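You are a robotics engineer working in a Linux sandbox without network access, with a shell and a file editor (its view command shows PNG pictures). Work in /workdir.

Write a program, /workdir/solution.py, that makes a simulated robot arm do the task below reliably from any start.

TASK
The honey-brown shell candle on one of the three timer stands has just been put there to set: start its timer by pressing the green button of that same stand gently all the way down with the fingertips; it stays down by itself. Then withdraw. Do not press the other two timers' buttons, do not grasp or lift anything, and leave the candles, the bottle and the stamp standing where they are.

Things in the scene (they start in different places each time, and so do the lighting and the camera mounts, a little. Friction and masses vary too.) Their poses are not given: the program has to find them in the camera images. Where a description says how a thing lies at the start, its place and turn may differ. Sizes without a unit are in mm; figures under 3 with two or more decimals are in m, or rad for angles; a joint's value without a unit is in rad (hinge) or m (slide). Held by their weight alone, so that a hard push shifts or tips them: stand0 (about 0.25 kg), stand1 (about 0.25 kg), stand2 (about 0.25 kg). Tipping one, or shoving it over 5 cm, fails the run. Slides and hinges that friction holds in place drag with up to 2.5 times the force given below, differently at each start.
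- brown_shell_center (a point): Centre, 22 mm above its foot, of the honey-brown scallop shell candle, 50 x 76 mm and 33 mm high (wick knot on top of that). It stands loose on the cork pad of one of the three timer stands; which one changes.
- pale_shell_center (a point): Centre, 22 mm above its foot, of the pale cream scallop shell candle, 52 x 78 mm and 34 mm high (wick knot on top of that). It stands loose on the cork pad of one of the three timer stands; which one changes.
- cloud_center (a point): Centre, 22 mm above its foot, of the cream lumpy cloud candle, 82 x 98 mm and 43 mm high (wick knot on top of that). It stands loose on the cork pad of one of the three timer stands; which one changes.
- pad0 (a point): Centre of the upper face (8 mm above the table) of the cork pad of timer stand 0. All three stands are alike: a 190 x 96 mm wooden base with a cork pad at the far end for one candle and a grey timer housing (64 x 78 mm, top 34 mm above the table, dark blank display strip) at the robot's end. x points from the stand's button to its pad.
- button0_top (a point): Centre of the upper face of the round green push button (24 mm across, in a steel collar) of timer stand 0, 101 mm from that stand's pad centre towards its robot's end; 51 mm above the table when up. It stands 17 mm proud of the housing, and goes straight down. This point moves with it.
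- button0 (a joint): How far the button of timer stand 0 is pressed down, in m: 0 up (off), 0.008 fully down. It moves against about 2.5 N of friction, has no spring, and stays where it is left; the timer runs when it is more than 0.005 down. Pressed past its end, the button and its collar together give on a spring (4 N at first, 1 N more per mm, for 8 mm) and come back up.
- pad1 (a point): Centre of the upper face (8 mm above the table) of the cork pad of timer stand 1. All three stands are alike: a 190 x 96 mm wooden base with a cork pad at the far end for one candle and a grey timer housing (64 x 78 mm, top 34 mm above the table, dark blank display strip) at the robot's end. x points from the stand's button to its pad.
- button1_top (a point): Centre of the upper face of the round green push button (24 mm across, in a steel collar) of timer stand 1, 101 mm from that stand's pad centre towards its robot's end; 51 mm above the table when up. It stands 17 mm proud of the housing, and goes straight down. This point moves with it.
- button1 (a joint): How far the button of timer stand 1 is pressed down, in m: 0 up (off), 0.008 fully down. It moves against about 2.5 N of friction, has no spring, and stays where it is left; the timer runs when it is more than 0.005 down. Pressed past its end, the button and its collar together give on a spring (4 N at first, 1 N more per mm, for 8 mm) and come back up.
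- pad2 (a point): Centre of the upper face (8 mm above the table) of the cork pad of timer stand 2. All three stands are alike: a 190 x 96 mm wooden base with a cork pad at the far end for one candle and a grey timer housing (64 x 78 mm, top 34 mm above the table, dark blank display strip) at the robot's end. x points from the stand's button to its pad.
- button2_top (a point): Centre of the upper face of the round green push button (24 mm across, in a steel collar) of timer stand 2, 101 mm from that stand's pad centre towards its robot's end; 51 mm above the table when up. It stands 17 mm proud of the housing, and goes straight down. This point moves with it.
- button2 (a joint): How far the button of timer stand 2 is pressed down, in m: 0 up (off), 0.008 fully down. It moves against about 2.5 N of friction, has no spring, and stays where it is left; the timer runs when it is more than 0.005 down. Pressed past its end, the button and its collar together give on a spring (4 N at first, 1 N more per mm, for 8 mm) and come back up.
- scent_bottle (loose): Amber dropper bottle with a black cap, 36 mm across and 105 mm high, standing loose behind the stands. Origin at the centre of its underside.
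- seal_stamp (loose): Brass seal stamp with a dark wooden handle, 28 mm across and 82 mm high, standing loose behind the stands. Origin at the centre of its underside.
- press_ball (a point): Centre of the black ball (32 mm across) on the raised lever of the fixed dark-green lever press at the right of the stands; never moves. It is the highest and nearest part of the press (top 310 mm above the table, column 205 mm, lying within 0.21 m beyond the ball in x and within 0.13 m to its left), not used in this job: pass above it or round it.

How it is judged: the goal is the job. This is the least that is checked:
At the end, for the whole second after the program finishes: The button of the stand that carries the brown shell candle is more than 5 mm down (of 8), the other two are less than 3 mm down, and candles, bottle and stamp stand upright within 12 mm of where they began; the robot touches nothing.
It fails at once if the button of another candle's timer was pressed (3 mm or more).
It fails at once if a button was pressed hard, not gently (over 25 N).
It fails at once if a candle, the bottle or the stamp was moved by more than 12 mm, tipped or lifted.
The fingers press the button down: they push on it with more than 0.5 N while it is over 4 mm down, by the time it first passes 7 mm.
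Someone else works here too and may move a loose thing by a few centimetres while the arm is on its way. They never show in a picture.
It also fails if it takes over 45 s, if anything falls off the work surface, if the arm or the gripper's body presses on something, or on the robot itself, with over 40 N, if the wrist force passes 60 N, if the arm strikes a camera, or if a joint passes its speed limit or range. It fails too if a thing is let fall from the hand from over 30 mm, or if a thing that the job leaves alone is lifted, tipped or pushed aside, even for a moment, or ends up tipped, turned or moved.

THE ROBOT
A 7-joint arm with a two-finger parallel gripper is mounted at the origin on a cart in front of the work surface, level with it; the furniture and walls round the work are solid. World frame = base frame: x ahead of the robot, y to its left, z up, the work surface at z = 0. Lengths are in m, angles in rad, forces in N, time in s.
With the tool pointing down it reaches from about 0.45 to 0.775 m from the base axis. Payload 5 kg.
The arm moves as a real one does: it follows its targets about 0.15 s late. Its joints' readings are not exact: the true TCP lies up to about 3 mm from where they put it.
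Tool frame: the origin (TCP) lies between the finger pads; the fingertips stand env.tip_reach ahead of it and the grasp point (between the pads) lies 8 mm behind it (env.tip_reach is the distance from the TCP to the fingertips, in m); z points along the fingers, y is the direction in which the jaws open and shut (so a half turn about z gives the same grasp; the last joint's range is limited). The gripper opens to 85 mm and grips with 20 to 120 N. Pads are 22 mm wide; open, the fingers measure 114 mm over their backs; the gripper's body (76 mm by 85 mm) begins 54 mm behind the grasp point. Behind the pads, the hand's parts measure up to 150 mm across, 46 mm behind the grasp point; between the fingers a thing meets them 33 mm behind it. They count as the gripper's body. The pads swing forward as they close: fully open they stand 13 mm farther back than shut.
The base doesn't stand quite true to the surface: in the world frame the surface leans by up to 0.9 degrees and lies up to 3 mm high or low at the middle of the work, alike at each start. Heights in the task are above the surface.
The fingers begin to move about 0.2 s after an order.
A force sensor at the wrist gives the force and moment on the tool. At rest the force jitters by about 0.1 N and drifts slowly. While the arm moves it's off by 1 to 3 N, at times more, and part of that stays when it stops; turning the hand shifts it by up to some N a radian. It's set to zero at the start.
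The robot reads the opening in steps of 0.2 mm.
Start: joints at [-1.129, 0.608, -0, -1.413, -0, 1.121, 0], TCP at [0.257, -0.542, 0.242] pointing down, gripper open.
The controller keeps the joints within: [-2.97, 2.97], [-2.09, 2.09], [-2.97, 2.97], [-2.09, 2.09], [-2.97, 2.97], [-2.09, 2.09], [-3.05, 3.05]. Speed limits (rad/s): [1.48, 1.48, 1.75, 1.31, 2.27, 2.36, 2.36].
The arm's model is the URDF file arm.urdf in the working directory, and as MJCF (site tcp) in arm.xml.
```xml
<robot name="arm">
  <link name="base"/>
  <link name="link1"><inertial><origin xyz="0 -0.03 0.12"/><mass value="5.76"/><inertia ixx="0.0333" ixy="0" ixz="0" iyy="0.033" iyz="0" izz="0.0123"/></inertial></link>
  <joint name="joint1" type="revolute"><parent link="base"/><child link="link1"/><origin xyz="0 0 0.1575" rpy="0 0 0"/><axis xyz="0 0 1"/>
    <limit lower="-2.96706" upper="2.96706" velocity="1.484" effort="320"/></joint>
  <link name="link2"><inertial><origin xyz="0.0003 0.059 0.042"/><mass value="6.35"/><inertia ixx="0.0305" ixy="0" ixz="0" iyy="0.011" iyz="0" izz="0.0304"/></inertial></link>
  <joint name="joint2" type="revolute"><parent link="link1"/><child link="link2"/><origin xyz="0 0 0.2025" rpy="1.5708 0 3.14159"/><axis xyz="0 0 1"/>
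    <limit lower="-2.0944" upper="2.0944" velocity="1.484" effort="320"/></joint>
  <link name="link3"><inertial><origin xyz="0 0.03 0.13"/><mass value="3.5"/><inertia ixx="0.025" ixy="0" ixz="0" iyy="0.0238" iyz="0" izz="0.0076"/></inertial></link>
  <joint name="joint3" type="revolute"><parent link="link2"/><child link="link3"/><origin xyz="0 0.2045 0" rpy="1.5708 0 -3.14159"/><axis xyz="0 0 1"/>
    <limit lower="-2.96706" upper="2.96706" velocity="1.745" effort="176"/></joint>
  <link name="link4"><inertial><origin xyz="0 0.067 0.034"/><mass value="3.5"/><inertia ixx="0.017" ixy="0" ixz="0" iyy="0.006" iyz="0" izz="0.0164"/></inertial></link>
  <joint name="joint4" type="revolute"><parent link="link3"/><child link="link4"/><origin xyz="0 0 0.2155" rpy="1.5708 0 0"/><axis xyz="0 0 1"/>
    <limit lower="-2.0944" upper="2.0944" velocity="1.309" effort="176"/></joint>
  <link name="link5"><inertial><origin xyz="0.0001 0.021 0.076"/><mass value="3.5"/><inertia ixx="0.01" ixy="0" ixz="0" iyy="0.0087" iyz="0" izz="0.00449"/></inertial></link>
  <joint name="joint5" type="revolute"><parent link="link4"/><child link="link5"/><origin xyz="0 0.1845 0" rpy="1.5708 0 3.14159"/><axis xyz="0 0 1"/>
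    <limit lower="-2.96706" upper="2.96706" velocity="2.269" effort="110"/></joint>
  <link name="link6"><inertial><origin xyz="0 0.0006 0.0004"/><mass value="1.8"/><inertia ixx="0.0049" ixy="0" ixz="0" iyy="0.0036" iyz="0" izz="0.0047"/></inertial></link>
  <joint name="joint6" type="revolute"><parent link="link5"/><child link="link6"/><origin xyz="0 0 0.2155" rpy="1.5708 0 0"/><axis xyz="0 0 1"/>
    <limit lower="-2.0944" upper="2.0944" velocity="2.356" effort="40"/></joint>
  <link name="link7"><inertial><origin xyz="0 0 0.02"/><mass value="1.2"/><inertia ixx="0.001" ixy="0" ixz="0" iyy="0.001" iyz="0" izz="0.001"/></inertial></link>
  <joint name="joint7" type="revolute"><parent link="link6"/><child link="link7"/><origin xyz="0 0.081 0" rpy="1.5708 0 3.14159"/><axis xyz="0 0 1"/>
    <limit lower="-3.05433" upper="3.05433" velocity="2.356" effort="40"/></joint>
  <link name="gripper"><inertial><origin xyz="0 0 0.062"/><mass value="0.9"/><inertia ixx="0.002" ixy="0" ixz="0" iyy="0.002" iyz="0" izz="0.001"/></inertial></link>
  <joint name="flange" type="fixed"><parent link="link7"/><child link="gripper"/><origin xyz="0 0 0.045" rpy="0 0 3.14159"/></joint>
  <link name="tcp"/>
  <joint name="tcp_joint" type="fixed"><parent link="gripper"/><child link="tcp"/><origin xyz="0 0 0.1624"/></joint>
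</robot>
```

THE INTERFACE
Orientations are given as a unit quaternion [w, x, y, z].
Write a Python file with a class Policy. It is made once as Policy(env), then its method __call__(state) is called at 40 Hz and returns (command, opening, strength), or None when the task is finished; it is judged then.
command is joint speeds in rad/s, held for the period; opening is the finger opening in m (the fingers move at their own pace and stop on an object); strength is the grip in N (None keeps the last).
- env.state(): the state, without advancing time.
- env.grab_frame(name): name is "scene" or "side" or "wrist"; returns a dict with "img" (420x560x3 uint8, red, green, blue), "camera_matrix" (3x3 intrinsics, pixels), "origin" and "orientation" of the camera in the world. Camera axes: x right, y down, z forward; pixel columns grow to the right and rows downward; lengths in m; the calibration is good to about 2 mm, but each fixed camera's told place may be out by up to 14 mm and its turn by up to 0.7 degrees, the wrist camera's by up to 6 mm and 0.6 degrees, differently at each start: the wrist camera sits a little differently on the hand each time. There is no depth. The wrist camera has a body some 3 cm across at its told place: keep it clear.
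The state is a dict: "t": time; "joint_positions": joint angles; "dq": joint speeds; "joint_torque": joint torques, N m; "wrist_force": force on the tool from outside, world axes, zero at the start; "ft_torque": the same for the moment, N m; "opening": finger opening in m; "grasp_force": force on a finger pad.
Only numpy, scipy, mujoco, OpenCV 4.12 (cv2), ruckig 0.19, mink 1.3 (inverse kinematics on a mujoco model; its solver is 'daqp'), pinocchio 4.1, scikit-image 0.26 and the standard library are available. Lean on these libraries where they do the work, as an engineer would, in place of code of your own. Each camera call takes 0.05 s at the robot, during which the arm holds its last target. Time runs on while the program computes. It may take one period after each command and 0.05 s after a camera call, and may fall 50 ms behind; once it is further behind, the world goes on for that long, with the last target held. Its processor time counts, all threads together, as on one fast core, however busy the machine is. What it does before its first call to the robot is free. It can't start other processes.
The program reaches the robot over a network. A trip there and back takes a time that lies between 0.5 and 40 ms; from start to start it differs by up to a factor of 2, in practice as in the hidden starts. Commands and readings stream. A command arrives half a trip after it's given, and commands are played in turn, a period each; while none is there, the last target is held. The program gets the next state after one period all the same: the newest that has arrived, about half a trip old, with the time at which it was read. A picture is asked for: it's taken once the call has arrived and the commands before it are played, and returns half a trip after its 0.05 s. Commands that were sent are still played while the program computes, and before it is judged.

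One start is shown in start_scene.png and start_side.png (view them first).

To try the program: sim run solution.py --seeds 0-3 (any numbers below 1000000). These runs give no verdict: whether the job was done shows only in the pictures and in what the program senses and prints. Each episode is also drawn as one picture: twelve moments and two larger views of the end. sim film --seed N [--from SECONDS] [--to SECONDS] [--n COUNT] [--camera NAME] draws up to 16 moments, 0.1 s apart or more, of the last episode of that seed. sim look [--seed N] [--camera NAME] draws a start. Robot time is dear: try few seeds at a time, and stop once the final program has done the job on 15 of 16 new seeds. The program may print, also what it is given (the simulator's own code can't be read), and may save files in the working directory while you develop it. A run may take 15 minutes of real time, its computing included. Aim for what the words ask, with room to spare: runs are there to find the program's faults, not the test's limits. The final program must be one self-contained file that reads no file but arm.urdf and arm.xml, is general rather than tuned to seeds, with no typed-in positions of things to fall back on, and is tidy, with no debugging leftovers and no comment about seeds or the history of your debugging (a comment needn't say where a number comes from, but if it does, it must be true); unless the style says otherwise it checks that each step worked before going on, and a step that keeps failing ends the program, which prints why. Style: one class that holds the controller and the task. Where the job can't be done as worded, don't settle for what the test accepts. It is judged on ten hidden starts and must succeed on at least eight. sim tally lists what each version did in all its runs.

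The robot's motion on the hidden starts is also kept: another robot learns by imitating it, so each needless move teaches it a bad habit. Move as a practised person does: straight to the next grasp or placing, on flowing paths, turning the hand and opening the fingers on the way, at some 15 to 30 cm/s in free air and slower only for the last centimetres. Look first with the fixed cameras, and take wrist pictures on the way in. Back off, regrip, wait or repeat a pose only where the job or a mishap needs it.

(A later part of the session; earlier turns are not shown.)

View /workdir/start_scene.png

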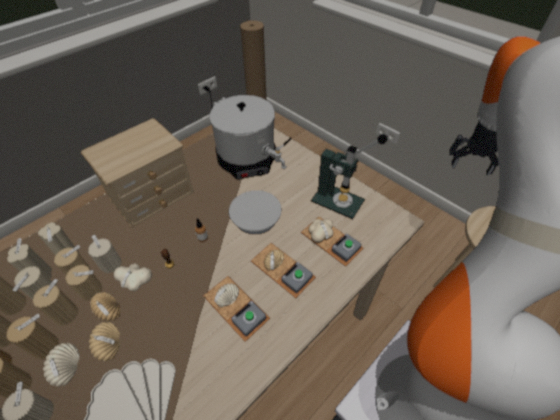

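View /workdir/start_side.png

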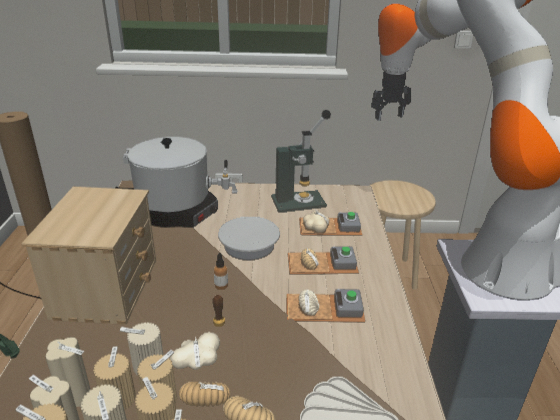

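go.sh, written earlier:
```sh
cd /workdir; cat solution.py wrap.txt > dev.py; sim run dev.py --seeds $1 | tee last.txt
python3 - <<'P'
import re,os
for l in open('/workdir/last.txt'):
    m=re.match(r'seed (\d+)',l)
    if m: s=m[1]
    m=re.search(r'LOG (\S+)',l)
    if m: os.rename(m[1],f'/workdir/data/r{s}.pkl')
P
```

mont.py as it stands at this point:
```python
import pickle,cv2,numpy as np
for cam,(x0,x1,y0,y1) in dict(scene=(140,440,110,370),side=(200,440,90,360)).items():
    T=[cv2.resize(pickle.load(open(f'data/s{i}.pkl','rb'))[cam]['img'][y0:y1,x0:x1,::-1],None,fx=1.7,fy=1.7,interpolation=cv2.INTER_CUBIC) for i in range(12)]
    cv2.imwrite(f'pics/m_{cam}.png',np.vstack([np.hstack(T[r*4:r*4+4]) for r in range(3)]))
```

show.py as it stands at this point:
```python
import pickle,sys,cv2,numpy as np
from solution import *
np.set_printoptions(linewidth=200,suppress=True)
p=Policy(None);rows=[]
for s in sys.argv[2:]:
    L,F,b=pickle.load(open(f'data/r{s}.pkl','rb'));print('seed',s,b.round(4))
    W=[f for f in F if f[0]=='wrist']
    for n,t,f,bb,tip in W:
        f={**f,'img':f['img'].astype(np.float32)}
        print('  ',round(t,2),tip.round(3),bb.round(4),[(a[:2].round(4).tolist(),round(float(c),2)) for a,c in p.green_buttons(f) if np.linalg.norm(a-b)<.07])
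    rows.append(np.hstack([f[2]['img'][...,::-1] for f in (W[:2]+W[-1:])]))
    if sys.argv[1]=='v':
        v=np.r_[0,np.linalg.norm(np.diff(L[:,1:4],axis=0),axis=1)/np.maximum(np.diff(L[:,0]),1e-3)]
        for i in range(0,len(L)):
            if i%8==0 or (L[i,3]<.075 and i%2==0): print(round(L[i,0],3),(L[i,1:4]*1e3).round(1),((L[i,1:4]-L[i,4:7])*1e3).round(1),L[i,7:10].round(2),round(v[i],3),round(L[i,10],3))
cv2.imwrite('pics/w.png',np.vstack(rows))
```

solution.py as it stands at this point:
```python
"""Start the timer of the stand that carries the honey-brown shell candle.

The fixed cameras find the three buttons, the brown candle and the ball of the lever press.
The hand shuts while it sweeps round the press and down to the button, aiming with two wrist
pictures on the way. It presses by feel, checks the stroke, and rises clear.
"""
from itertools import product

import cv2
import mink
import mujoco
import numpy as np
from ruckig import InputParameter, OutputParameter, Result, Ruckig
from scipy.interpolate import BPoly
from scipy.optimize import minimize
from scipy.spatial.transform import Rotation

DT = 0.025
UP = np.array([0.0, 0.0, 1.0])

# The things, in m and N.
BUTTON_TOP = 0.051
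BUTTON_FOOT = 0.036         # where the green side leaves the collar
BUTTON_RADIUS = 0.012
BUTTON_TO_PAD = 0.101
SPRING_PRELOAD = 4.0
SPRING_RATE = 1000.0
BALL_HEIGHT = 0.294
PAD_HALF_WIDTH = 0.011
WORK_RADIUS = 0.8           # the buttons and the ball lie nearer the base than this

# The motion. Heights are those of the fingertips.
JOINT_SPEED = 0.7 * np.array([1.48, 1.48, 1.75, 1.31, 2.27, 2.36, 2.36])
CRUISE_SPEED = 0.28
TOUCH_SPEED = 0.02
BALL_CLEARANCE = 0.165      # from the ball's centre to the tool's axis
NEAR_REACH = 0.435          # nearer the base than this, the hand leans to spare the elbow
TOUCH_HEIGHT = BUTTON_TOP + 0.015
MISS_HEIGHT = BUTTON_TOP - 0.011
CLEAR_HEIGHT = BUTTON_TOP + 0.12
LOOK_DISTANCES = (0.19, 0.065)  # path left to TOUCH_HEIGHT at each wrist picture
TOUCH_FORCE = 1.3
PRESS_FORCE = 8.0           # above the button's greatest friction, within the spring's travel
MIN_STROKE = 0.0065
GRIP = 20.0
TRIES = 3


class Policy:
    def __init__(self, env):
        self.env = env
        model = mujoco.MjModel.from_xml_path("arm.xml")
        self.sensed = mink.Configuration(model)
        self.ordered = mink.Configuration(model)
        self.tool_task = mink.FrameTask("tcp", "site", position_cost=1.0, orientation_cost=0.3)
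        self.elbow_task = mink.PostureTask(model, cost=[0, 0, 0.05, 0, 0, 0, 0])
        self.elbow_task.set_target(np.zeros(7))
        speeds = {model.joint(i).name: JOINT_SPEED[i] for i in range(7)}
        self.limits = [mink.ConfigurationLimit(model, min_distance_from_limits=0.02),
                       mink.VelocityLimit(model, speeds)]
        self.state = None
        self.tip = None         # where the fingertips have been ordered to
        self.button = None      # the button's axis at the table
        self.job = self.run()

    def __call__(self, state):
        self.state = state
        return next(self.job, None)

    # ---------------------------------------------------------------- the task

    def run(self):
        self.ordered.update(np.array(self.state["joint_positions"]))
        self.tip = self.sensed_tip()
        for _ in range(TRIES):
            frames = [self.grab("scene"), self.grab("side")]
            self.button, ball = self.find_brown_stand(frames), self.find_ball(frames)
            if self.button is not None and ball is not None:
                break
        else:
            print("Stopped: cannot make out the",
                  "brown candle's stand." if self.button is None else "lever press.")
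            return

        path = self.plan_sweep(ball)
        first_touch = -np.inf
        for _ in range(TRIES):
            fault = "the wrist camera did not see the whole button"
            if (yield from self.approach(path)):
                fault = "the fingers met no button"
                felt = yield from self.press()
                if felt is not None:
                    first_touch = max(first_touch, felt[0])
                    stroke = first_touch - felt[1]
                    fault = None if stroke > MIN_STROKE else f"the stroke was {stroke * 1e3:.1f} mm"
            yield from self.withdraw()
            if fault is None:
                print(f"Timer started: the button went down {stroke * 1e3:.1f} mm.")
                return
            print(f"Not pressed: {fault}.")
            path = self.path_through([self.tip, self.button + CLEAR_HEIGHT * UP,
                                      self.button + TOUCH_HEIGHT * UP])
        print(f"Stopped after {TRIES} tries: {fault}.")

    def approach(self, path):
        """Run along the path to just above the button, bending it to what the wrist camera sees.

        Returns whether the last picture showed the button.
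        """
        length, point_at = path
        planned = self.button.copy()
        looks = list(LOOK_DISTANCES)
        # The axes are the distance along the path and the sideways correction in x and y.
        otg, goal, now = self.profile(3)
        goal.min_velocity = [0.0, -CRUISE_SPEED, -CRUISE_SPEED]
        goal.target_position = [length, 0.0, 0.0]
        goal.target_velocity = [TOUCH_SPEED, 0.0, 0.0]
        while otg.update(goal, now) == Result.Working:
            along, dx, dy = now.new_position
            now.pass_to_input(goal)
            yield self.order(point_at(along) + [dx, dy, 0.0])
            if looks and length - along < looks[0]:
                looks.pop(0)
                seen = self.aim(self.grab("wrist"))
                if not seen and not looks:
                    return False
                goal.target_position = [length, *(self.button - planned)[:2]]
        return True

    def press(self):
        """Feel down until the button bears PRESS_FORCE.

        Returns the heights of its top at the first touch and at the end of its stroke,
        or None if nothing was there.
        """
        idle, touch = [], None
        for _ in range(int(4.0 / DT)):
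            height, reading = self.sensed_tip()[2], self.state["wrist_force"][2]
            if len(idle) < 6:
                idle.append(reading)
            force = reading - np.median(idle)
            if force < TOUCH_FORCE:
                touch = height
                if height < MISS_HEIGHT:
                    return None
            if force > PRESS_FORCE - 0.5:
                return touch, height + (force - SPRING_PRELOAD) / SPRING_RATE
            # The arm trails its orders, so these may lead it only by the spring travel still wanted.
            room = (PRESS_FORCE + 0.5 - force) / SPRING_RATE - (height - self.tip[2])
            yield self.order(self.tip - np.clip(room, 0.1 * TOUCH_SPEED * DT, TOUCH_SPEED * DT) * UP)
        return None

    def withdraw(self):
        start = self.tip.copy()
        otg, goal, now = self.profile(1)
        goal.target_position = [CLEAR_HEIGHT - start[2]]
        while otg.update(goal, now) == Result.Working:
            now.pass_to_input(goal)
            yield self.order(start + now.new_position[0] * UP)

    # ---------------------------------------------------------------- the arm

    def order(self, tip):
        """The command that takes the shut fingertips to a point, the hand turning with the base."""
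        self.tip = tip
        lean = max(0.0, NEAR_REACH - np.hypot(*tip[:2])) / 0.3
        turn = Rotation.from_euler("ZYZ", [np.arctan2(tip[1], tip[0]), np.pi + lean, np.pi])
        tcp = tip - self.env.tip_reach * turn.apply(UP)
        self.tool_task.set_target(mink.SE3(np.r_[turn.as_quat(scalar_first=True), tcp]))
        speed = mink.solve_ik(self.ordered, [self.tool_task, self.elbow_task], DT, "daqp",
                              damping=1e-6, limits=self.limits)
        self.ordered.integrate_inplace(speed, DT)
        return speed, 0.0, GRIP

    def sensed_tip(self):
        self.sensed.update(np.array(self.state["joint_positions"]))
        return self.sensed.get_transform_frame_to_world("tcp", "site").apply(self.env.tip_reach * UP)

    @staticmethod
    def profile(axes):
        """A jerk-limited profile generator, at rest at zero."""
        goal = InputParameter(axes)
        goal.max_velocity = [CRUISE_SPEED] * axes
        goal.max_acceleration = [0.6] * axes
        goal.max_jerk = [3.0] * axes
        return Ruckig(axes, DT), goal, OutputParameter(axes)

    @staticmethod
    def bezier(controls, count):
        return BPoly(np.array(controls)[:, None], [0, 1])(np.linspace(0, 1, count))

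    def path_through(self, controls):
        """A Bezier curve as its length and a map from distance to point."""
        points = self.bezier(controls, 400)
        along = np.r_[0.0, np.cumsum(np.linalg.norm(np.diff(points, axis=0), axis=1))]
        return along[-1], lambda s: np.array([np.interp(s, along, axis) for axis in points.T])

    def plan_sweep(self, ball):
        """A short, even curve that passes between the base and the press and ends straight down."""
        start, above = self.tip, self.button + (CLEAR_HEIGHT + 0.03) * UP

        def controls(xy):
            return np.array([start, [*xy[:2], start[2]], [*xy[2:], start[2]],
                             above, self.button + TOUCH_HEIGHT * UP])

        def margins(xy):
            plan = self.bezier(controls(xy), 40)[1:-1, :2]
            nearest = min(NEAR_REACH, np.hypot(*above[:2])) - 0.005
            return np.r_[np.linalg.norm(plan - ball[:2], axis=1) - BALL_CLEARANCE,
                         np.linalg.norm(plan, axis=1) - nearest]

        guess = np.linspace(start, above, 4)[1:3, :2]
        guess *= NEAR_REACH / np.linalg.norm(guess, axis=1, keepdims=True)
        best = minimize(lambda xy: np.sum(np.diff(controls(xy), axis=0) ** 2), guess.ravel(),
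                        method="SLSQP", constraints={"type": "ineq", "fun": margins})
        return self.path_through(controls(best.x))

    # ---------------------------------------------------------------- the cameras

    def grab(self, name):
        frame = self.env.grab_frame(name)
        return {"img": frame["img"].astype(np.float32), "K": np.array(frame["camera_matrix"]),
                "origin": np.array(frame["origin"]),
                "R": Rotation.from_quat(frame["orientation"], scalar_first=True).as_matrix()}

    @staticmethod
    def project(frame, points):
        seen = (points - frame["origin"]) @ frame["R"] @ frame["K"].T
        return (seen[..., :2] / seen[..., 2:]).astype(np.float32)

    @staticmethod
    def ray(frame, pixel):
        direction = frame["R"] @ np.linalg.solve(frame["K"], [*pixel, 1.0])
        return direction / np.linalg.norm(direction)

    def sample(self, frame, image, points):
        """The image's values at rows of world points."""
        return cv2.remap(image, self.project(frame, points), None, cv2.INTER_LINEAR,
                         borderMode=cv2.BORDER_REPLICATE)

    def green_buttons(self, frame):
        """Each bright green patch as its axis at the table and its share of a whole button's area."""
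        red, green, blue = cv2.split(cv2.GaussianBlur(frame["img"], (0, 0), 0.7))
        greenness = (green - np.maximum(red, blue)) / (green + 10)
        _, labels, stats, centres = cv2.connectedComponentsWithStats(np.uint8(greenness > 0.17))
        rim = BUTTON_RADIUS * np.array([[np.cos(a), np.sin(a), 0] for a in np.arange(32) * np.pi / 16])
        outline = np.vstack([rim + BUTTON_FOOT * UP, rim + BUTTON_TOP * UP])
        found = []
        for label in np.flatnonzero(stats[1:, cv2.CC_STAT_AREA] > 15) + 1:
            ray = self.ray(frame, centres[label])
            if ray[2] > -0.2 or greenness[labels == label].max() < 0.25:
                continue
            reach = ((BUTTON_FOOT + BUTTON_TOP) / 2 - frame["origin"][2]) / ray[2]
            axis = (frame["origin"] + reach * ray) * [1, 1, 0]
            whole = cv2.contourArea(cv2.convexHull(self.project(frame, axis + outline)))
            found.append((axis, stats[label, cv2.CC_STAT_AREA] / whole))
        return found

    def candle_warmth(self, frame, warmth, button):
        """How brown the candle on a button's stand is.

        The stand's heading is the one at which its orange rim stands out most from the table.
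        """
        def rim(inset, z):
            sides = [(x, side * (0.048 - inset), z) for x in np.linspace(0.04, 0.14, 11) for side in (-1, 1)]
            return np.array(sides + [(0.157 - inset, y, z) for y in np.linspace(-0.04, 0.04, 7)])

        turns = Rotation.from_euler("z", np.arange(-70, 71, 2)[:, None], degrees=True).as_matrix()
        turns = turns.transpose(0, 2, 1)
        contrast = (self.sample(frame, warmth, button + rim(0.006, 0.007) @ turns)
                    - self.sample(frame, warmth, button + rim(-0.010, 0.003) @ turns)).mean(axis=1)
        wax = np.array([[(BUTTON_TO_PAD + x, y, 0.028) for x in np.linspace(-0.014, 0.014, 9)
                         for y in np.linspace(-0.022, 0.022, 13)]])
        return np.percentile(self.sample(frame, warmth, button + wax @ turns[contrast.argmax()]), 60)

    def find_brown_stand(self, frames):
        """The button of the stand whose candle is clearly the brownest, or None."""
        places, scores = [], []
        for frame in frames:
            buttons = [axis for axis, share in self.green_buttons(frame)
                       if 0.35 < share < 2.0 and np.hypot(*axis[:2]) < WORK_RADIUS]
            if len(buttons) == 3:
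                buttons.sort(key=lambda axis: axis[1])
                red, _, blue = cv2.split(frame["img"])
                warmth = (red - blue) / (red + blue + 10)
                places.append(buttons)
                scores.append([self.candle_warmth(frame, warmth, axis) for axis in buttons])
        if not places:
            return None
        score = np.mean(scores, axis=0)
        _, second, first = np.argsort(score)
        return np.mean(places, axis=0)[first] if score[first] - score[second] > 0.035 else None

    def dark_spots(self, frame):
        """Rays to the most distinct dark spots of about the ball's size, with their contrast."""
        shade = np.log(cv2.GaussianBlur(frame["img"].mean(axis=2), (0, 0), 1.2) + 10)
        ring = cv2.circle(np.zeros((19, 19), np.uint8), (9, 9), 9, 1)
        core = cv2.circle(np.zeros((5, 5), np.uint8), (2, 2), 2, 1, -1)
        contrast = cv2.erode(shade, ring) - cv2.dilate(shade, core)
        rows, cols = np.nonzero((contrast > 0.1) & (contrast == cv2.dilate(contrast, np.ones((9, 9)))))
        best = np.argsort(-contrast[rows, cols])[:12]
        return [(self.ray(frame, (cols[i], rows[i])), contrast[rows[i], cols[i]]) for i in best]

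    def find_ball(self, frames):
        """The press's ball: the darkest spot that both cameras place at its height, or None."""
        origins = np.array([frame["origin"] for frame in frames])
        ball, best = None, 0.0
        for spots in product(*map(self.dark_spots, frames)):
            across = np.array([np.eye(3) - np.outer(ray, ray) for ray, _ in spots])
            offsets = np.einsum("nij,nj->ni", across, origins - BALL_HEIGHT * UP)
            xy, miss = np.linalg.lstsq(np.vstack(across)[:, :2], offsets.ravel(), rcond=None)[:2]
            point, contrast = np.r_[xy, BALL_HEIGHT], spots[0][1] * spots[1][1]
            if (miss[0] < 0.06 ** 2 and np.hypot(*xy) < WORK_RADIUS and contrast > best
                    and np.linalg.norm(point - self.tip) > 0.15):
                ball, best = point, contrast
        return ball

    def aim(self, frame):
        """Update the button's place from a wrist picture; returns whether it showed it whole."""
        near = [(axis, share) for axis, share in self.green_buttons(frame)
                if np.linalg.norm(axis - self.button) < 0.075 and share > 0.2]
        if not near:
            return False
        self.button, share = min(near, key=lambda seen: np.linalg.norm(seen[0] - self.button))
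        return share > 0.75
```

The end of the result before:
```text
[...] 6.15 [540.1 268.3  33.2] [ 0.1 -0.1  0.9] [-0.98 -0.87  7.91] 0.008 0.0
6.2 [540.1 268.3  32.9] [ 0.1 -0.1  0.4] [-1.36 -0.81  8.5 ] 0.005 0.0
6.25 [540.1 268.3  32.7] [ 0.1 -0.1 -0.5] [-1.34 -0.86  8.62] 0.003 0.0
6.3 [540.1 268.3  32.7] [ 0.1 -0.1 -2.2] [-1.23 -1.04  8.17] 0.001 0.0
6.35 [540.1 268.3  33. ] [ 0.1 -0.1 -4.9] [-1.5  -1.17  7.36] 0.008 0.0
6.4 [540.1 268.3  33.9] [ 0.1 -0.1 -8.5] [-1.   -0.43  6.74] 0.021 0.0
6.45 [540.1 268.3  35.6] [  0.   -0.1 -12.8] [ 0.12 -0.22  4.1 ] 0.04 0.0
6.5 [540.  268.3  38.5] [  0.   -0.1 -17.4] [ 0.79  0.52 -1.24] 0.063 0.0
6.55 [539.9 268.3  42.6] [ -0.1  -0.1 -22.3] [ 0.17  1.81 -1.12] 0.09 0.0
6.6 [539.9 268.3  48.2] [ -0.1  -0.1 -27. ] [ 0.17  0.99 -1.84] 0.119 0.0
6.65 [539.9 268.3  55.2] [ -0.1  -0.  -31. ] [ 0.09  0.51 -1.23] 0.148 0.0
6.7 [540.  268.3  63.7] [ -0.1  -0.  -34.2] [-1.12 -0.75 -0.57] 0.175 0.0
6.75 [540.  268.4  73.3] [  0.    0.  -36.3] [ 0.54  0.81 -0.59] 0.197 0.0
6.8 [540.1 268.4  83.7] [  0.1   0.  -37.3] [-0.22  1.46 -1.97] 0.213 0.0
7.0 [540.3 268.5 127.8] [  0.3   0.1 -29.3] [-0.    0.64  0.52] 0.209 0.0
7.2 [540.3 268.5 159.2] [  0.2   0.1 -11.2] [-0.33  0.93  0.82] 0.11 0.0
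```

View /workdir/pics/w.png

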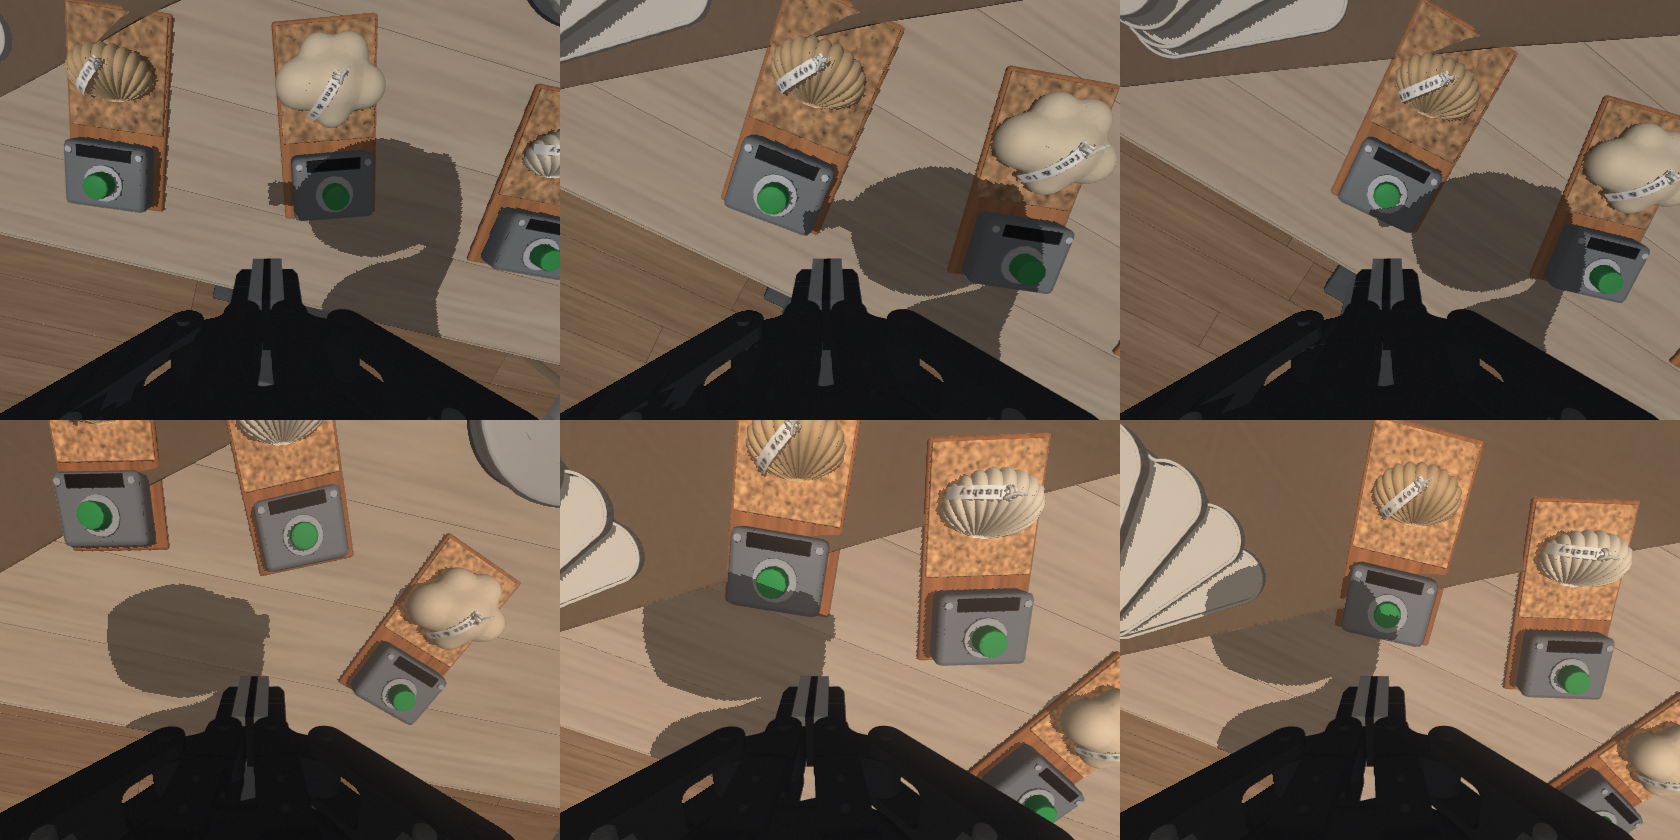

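```bash
cd /workdir; python3 - <<'E'
s=open('solution.py').read()
def rep(a,b):
    global s
    assert s.count(a)==1,a
    s=s.replace(a,b)
rep("Result, Ruckig","Result, Ruckig, Synchronization")
rep("from itertools","from collections import deque\nfrom itertools")
rep("PAD_HALF_WIDTH = 0.011\n","")
rep("# The motion.","""# The finger pads.
PAD_HALF_WIDTH = 0.011
PAD_THICKNESS = 0.007
PAD_SWING = 0.013           # how much farther back the tips stand when open

# The motion.""")
rep("TOUCH_SPEED = 0.02\n","TOUCH_SPEED = 0.025\n")
rep("MISS_HEIGHT = BUTTON_TOP - 0.011","HEIGHT_DOUBT = 0.011        # the table's lean and offset and the arm's error together\nMISS_HEIGHT = BUTTON_TOP - 0.015")
rep("(0.19, 0.065)","(0.19, 0.055)")
rep("PRESS_FORCE = 8.0 ","PRESS_FORCE = 8.2 ")
rep("MIN_STROKE = 0.0065","MIN_STROKE = 0.007")
rep("        self.job =","        self.mount = None       # the wrist camera's true less its told place, in its own axes\n        self.job =")
rep("        path = self.plan_sweep(ball)\n","        self.mount = self.find_mount(self.grab(\"wrist\"))\n        path = self.plan_sweep(ball)\n")
rep("        goal.min_velocity = [0.0, -CRUISE_SPEED, -CRUISE_SPEED]\n","        goal.synchronization = Synchronization.No\n        goal.max_acceleration = [ACCELERATION, ACCELERATION / 2, ACCELERATION / 2]\n")
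rep("[0.6] * axes","[ACCELERATION] * axes")
rep("TOUCH_SPEED = 0.025\n","TOUCH_SPEED = 0.025\nACCELERATION = 0.6\nJERK = 3.0\n")
rep("[3.0] * axes","[JERK] * axes")
rep("""        while otg.update(goal, now) == Result.Working:
            along, dx, dy = now.new_position
""","""        moving = True
        while moving:
            moving = otg.update(goal, now) == Result.Working
            along, dx, dy = now.new_position
""")
rep("""        idle, touch = [], None
""","""        idle, touch = deque([self.state["wrist_force"][2]], maxlen=12), TOUCH_HEIGHT
""")
rep("""            if len(idle) < 6:
                idle.append(reading)
            force = reading - np.median(idle)
            if force < TOUCH_FORCE:
                touch = height
                if height < MISS_HEIGHT:
                    return None
            if force > PRESS_FORCE - 0.5:
""","""            force = reading - np.median(idle)
            if force < TOUCH_FORCE or height > BUTTON_TOP + HEIGHT_DOUBT:
                idle.append(reading)
                touch = height
                if height < MISS_HEIGHT:
                    return None
            if force > PRESS_FORCE:
""")
rep("(PRESS_FORCE + 0.5 - force)","(PRESS_FORCE + 1.0 - force)")
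rep("""        greenness = (green - np.maximum(red, blue)) / (green + 10)
        _, labels, stats, centres = cv2.connectedComponentsWithStats(np.uint8(greenness > 0.17))
""","""        excess = green - np.maximum(red, blue)
        greenness = excess / (green + 10)
        _, labels, stats, centres = cv2.connectedComponentsWithStats(np.uint8(greenness > 0.14))
""")
rep("""            ray = self.ray(frame, centres[label])
            if ray[2] > -0.2 or greenness[labels == label].max() < 0.25:
""","""            ray, patch = self.ray(frame, centres[label]), labels == label
            if ray[2] > -0.2 or greenness[patch].max() < 0.21 or excess[patch].max() < 16:
""")
rep('''    def aim(self, frame):
        """Update the button's place from a wrist picture; returns whether it showed it whole."""
''','''    def find_mount(self, frame):
        """The shift of the wrist camera that lays the open pads' outline on their picture.

        The pads are grey and black, and the wood behind them is brown.
        """
        half, gap = PAD_HALF_WIDTH, self.state["opening"] / 2
        end = self.env.tip_reach - PAD_SWING
        edge = []               # points on the outline with their outward directions, in tool axes
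        for side, part in product((-1, 1), np.linspace(0.1, 0.9, 6)):
            edge += [[(half, side * (gap + part * PAD_THICKNESS), end), (0, 0, 1)],
                     [((2 * part - 1) * half, side * gap, end), (0, 0, 1)],
                     [(-half, side * gap, end - 0.02 * part), (-1, 0, 0)]]
        points, outward = np.array(edge).transpose(1, 0, 2)
        tool = self.sensed.get_transform_frame_to_world("tcp", "site").as_matrix()
        shifts = np.array(list(product(np.linspace(-0.008, 0.008, 17), repeat=3)))
        origins = tool[:3, 3] - shifts[:, None] @ frame["R"].T
        brown = cv2.GaussianBlur(frame["img"][..., 0] - frame["img"][..., 2], (0, 0), 1.2)
        outside, inside = (self.sample(frame, brown, origins + (points + step * outward) @ tool[:3, :3].T)
                           for step in (0.001, -0.001))
        return shifts[(outside - inside).mean(axis=1).argmax()]

    def aim(self, frame):
        """Update the button's place from a wrist picture; returns whether it showed it whole."""
        frame = {**frame, "origin": frame["origin"] + frame["R"] @ self.mount}
''')
open('solution.py','w').write(s)
E
cat > off2.py <<'E'
import pickle,numpy as np,time,cv2
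from solution import *
class Env:
    tip_reach=.011
    def __init__(s,d): s.d=d
    def grab_frame(s,n): return s.d[n]
T_=[]
for i in range(12):
    d=pickle.load(open(f'data/s{i}.pkl','rb'));p=Policy(Env(d));p.state=d['state'];p.tip=p.sensed_tip()
    w=p.grab('wrist');t=time.time();m=p.find_mount(w);t=time.time()-t
    w2={**w,'origin':w['origin']+w['R']@m};T=p.sensed.get_transform_frame_to_world('tcp','site')
    fr=[p.grab('scene'),p.grab('side')]
    print(i,(m*1e3).round(),round(t,3),p.project(w2,T.apply(np.array([.011,0,.011]))).round(1),p.find_brown_stand(fr).round(3),[np.round([c for _,c in p.green_buttons(x)],2).tolist() for x in fr])
    im=cv2.resize(d['wrist']['img'][230:340,90:430,::-1],None,fx=2,fy=2)
    for s in(-1,1):
        P=np.array([p.project(w2,T.apply(np.array(q))) for q in [(.011,s*.0495,-.002),(.011,s*.0425,-.002),(-.011,s*.0425,-.002),(-.011,s*.0425,-.022)]])
        cv2.polylines(im,[np.int32(((P-[90,230])*2+.5).round())],False,(0,255,0))
    T_.append(im)
cv2.imwrite('pics/w.png',np.vstack([np.hstack(T_[r*2:r*2+2]) for r in range(6)]))
E
python3 off2.py
```

View /workdir/pics/w.png

```text
0 [-2. -6.  2.] 0.056 [266.1 258.1] [0.399 0.284 0.   ] [[0.85, 0.88, 0.88], [0.83, 0.87, 0.86]]
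1 [ 3. -5.  1.] 0.045 [255.5 255.6] [0.542 0.272 0.   ] [[1.02, 0.93, 1.0], [0.95, 0.98, 0.99]]
2 [-1. -6.  1.] 0.05 [264.  257.7] [0.484 0.118 0.   ] [[0.96, 0.96, 0.93], [0.92, 0.92, 0.91]]
3 [-1. -3.  3.] 0.048 [263.9 252. ] [0.518 0.095 0.   ] [[0.89, 0.87, 0.89], [0.96, 0.94, 0.92]]
4 [-1.  0. -3.] 0.045 [264.3 244. ] [ 0.421 -0.115  0.   ] [[0.84, 0.89, 0.89], [0.84, 0.84, 0.85]]
5 [-2.  2. -1.] 0.044 [266.2 240.3] [ 0.469 -0.082  0.   ] [[0.94, 0.86, 0.89], [0.86, 0.88, 0.91]]
6 [-2. -4.  4.] 0.042 [266.  254.4] [0.526 0.023 0.   ] [[0.77, 0.82, 0.82], [0.84, 0.88, 0.89]]
7 [ 1. -3.  2.] 0.042 [259.7 251.7] [ 0.462 -0.189  0.   ] [[0.92, 0.92, 0.95], [0.88, 0.9, 0.91]]
8 [ 2. -4.  3.] 0.042 [257.4 254.1] [ 0.429 -0.11   0.   ] [[0.81, 0.85, 0.84], [0.84, 0.91, 0.89]]
9 [-3. -3.  2.] 0.042 [268.2 251.6] [ 0.416 -0.159  0.   ] [[0.9, 0.93, 0.85], [0.84, 0.83, 0.87]]
10 [ 3. -5. -3.] 0.033 [256.  254.3] [ 0.401 -0.178  0.   ] [[0.79, 0.8, 0.88], [0.8, 0.48, 0.93]]
11 [-2. -6. -1.] 0.028 [266.2 257.1] [0.435 0.21  0.   ] [[0.96, 0.98, 0.98], [0.98, 1.0, 0.99]]
```

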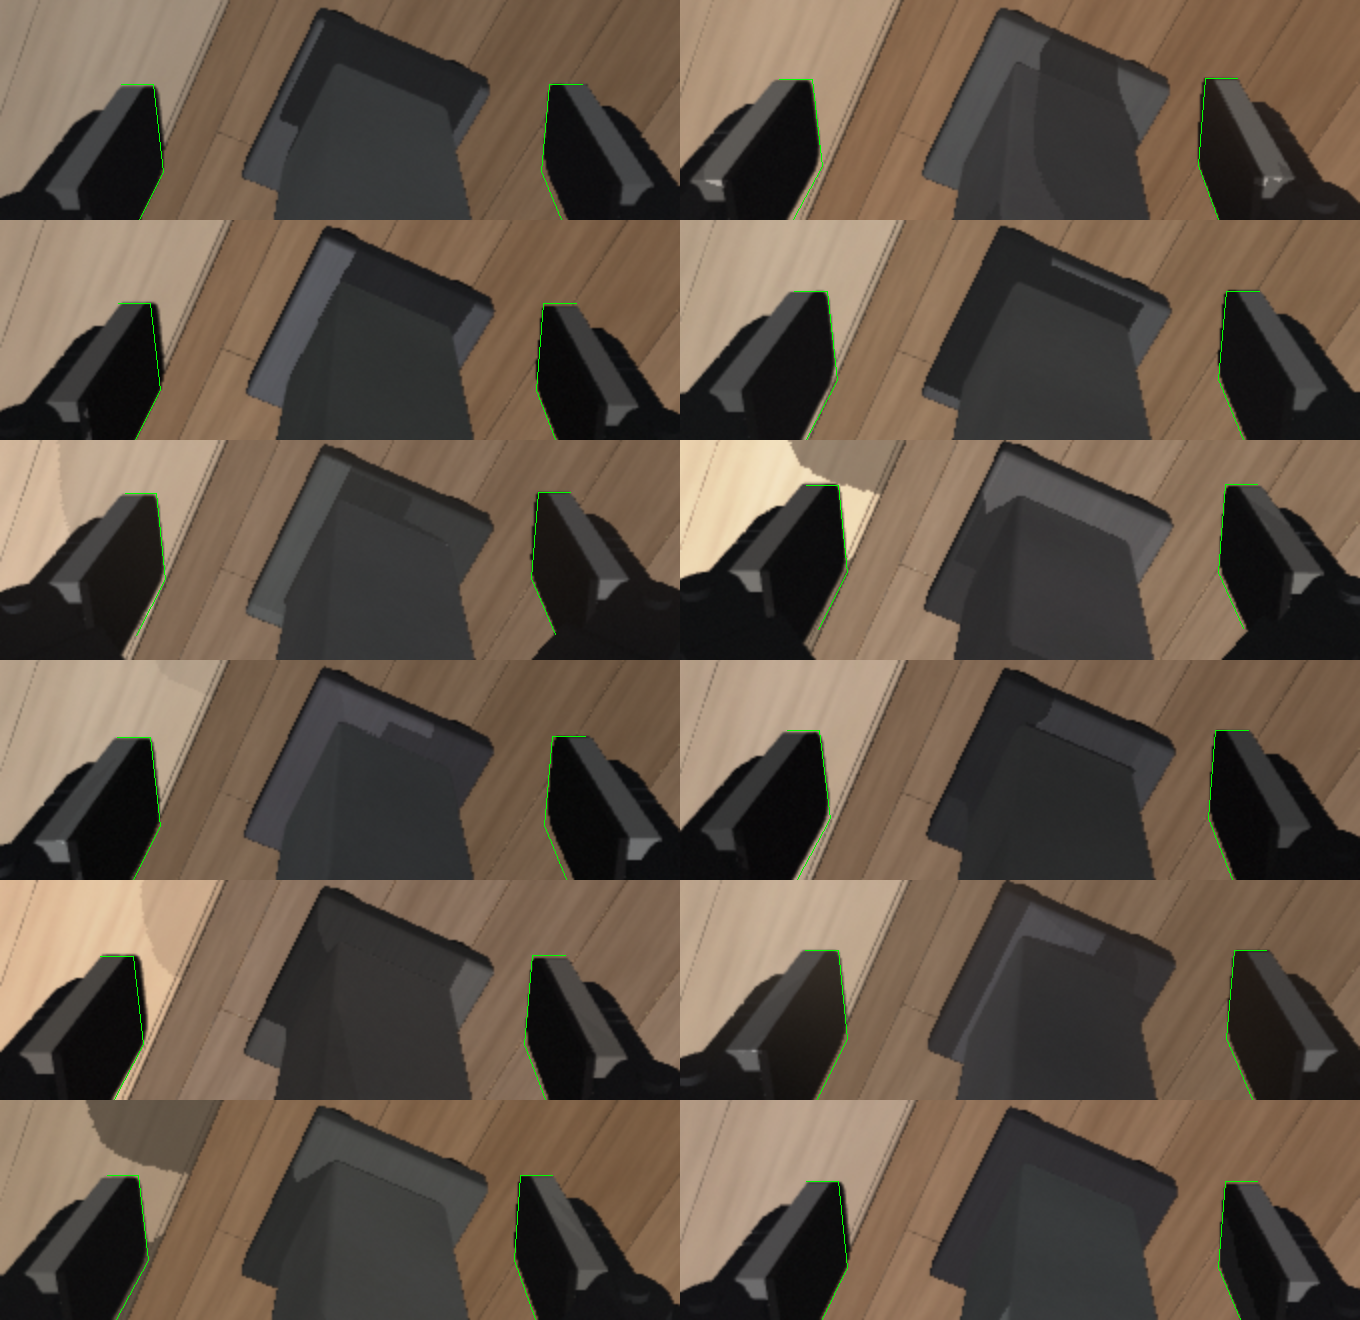

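```bash
cd /workdir; cat > show.py <<'E'
import pickle,sys,cv2,numpy as np
from solution import *
np.set_printoptions(linewidth=200,suppress=True)
p=Policy(None);rows=[]
for s in sys.argv[2:]:
    L,F,b=pickle.load(open(f'data/r{s}.pkl','rb'))
    W=[f for f in F if f[0]=='wrist'][1:]
    lo=L[:,3].argmin(); i=lo
    while L[i,9]>1.8:i-=1
    print('seed',s,b[:2].round(4),'r',np.hypot(*b[:2]).round(3),'touch',(L[i,3]*1e3).round(1),'low',(L[lo,3]*1e3).round(1),'slideF',np.median(L[i+2:i+10,9]).round(1),'Fmax',L[:,9].max().round(1),'Fxy',np.abs(L[i:lo,7:9]).max().round(1),'j4',L[:,14].min().round(3),'steps',[(np.linalg.norm(W[k+1][3]-W[k][3])*1e3).round(1).item() for k in range(len(W)-1)],'share',[[round(float(c),2) for a,c in p.green_buttons({**f[2],'img':f[2]['img'].astype(np.float32)}) if np.linalg.norm(a-b)<.07] for f in W])
    rows.append(W[-1][2]['img'][...,::-1].copy()); cv2.putText(rows[-1],s,(10,400),0,1,(255,255,255),2)
    if sys.argv[1]=='v':
        v=np.r_[0,np.linalg.norm(np.diff(L[:,1:4],axis=0),axis=1)/np.maximum(np.diff(L[:,0]),1e-3)]
        print((v[::3]*1e3).round().astype(int))
while len(rows)%4: rows.append(rows[0]*0)
cv2.imwrite('pics/w.png',np.vstack([np.hstack(rows[i:i+4]) for i in range(0,len(rows),4)]))
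E
bash go.sh 7-10; python3 show.py v 7 8 9 10
```

View /workdir/pics/w.png

```text
seed 7: ran (6.59 s)
  peaks (forces smoothed over 0.04 s; joint_speed as a share of its limit): {'wrist_N': 8.86, 'joint_speed': 0.44}
  printed:
    Timer started: the button went down 9.3 mm.
    LOG /workdir/data/run_1799215808553045102.pkl
seed 8: ran (6.91 s)
  peaks (forces smoothed over 0.04 s; joint_speed as a share of its limit): {'wrist_N': 8.97, 'joint_speed': 0.4}
  printed:
    Timer started: the button went down 8.7 mm.
    LOG /workdir/data/run_1799215813269985097.pkl
seed 9: ran (6.67 s)
  peaks (forces smoothed over 0.04 s; joint_speed as a share of its limit): {'wrist_N': 8.63, 'joint_speed': 0.41}
  printed:
    Timer started: the button went down 8.8 mm.
    LOG /workdir/data/run_1799215811586460527.pkl
seed 10: ran (6.58 s)
  peaks (forces smoothed over 0.04 s; joint_speed as a share of its limit): {'wrist_N': 8.81, 'joint_speed': 0.4}
  printed:
    Timer started: the button went down 9.1 mm.
    LOG /workdir/data/run_1799215807142046437.pkl
seed 7 drawn, picture: /workdir/pics/film_18_7.png
seed 8 drawn, picture: /workdir/pics/film_18_8.png
seed 9 drawn, picture: /workdir/pics/film_18_9.png
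seed 10 drawn, picture: /workdir/pics/film_18_10.png
4 run
seed 7 [ 0.4671 -0.2004] r 0.508 touch 50.8 low 36.4 slideF 2.7 Fmax 8.9 Fxy 1.4 j4 -1.858 steps [11.8, 1.9] share [[0.92], [0.94], [0.82]]
[  0   0   3  15  40  78 120 164 207 242 264 274 278 279 279 279 279 279 279 279 208 206 247 262 263 262 249 170 185 171 137  98  64  40  30  27  26  25  25  25  25  25  25  24  25  25  25  25  25
  20  10   4   4  21  51  90 134 174 204 220 219 202 171 131  88  50]
seed 8 [ 0.4297 -0.0966] r 0.44 touch 48.9 low 34.9 slideF 5.7 Fmax 9.2 Fxy 1.2 j4 -2.008 steps [10.8, 3.3] share [[0.9], [0.89], [0.79]]
[  0   0   2  15  40  78 120 164 207 242 265 275 278 279 280 280 280 280 280 280 280 280 192 198 253 285 302 301 287 172 180 176 146 106  69  44  30  27  26  25  25  25  25  25  25  25  24  24  20
  20  20  20  21  20  12   6   1  14  40  76 119 162 196 217 223 212 185 148 105  64]
seed 9 [ 0.4151 -0.1906] r 0.457 touch 50.1 low 36.1 slideF 5.0 Fmax 8.1 Fxy 1.3 j4 -1.962 steps [32.4, 0.9] share [[0.86], [0.9], [0.79]]
[  0   0   2  15  40  78 120 164 207 242 265 275 278 279 280 280 280 280 280 280 208 205 240 245 241 237 225 158 176 166 135  97  60  40  30  27  26  25  25  25  25  25  25  24  24  20  20  21  23
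  21  18  10   4   4  21  51  90 134 174 204 220 220 203 171 131  89  50]
seed 10 [ 0.402  -0.2006] r 0.449 touch 50.1 low 36.0 slideF 4.5 Fmax 8.7 Fxy 1.3 j4 -1.983 steps [23.8, 1.2] share [[0.92], [0.91], [0.78]]
[  0   0   2  15  40  78 120 164 207 242 265 274 278 279 280 280 280 280 280 192 196 239 247 242 240 230 159 178 167 136  97  60  40  30  27  26  25  25  25  25  25  25  24  25  25  25  25  23  18
  12   7   3   4  21  52  90 134 174 204 220 220 203 171 132  89  50]
```

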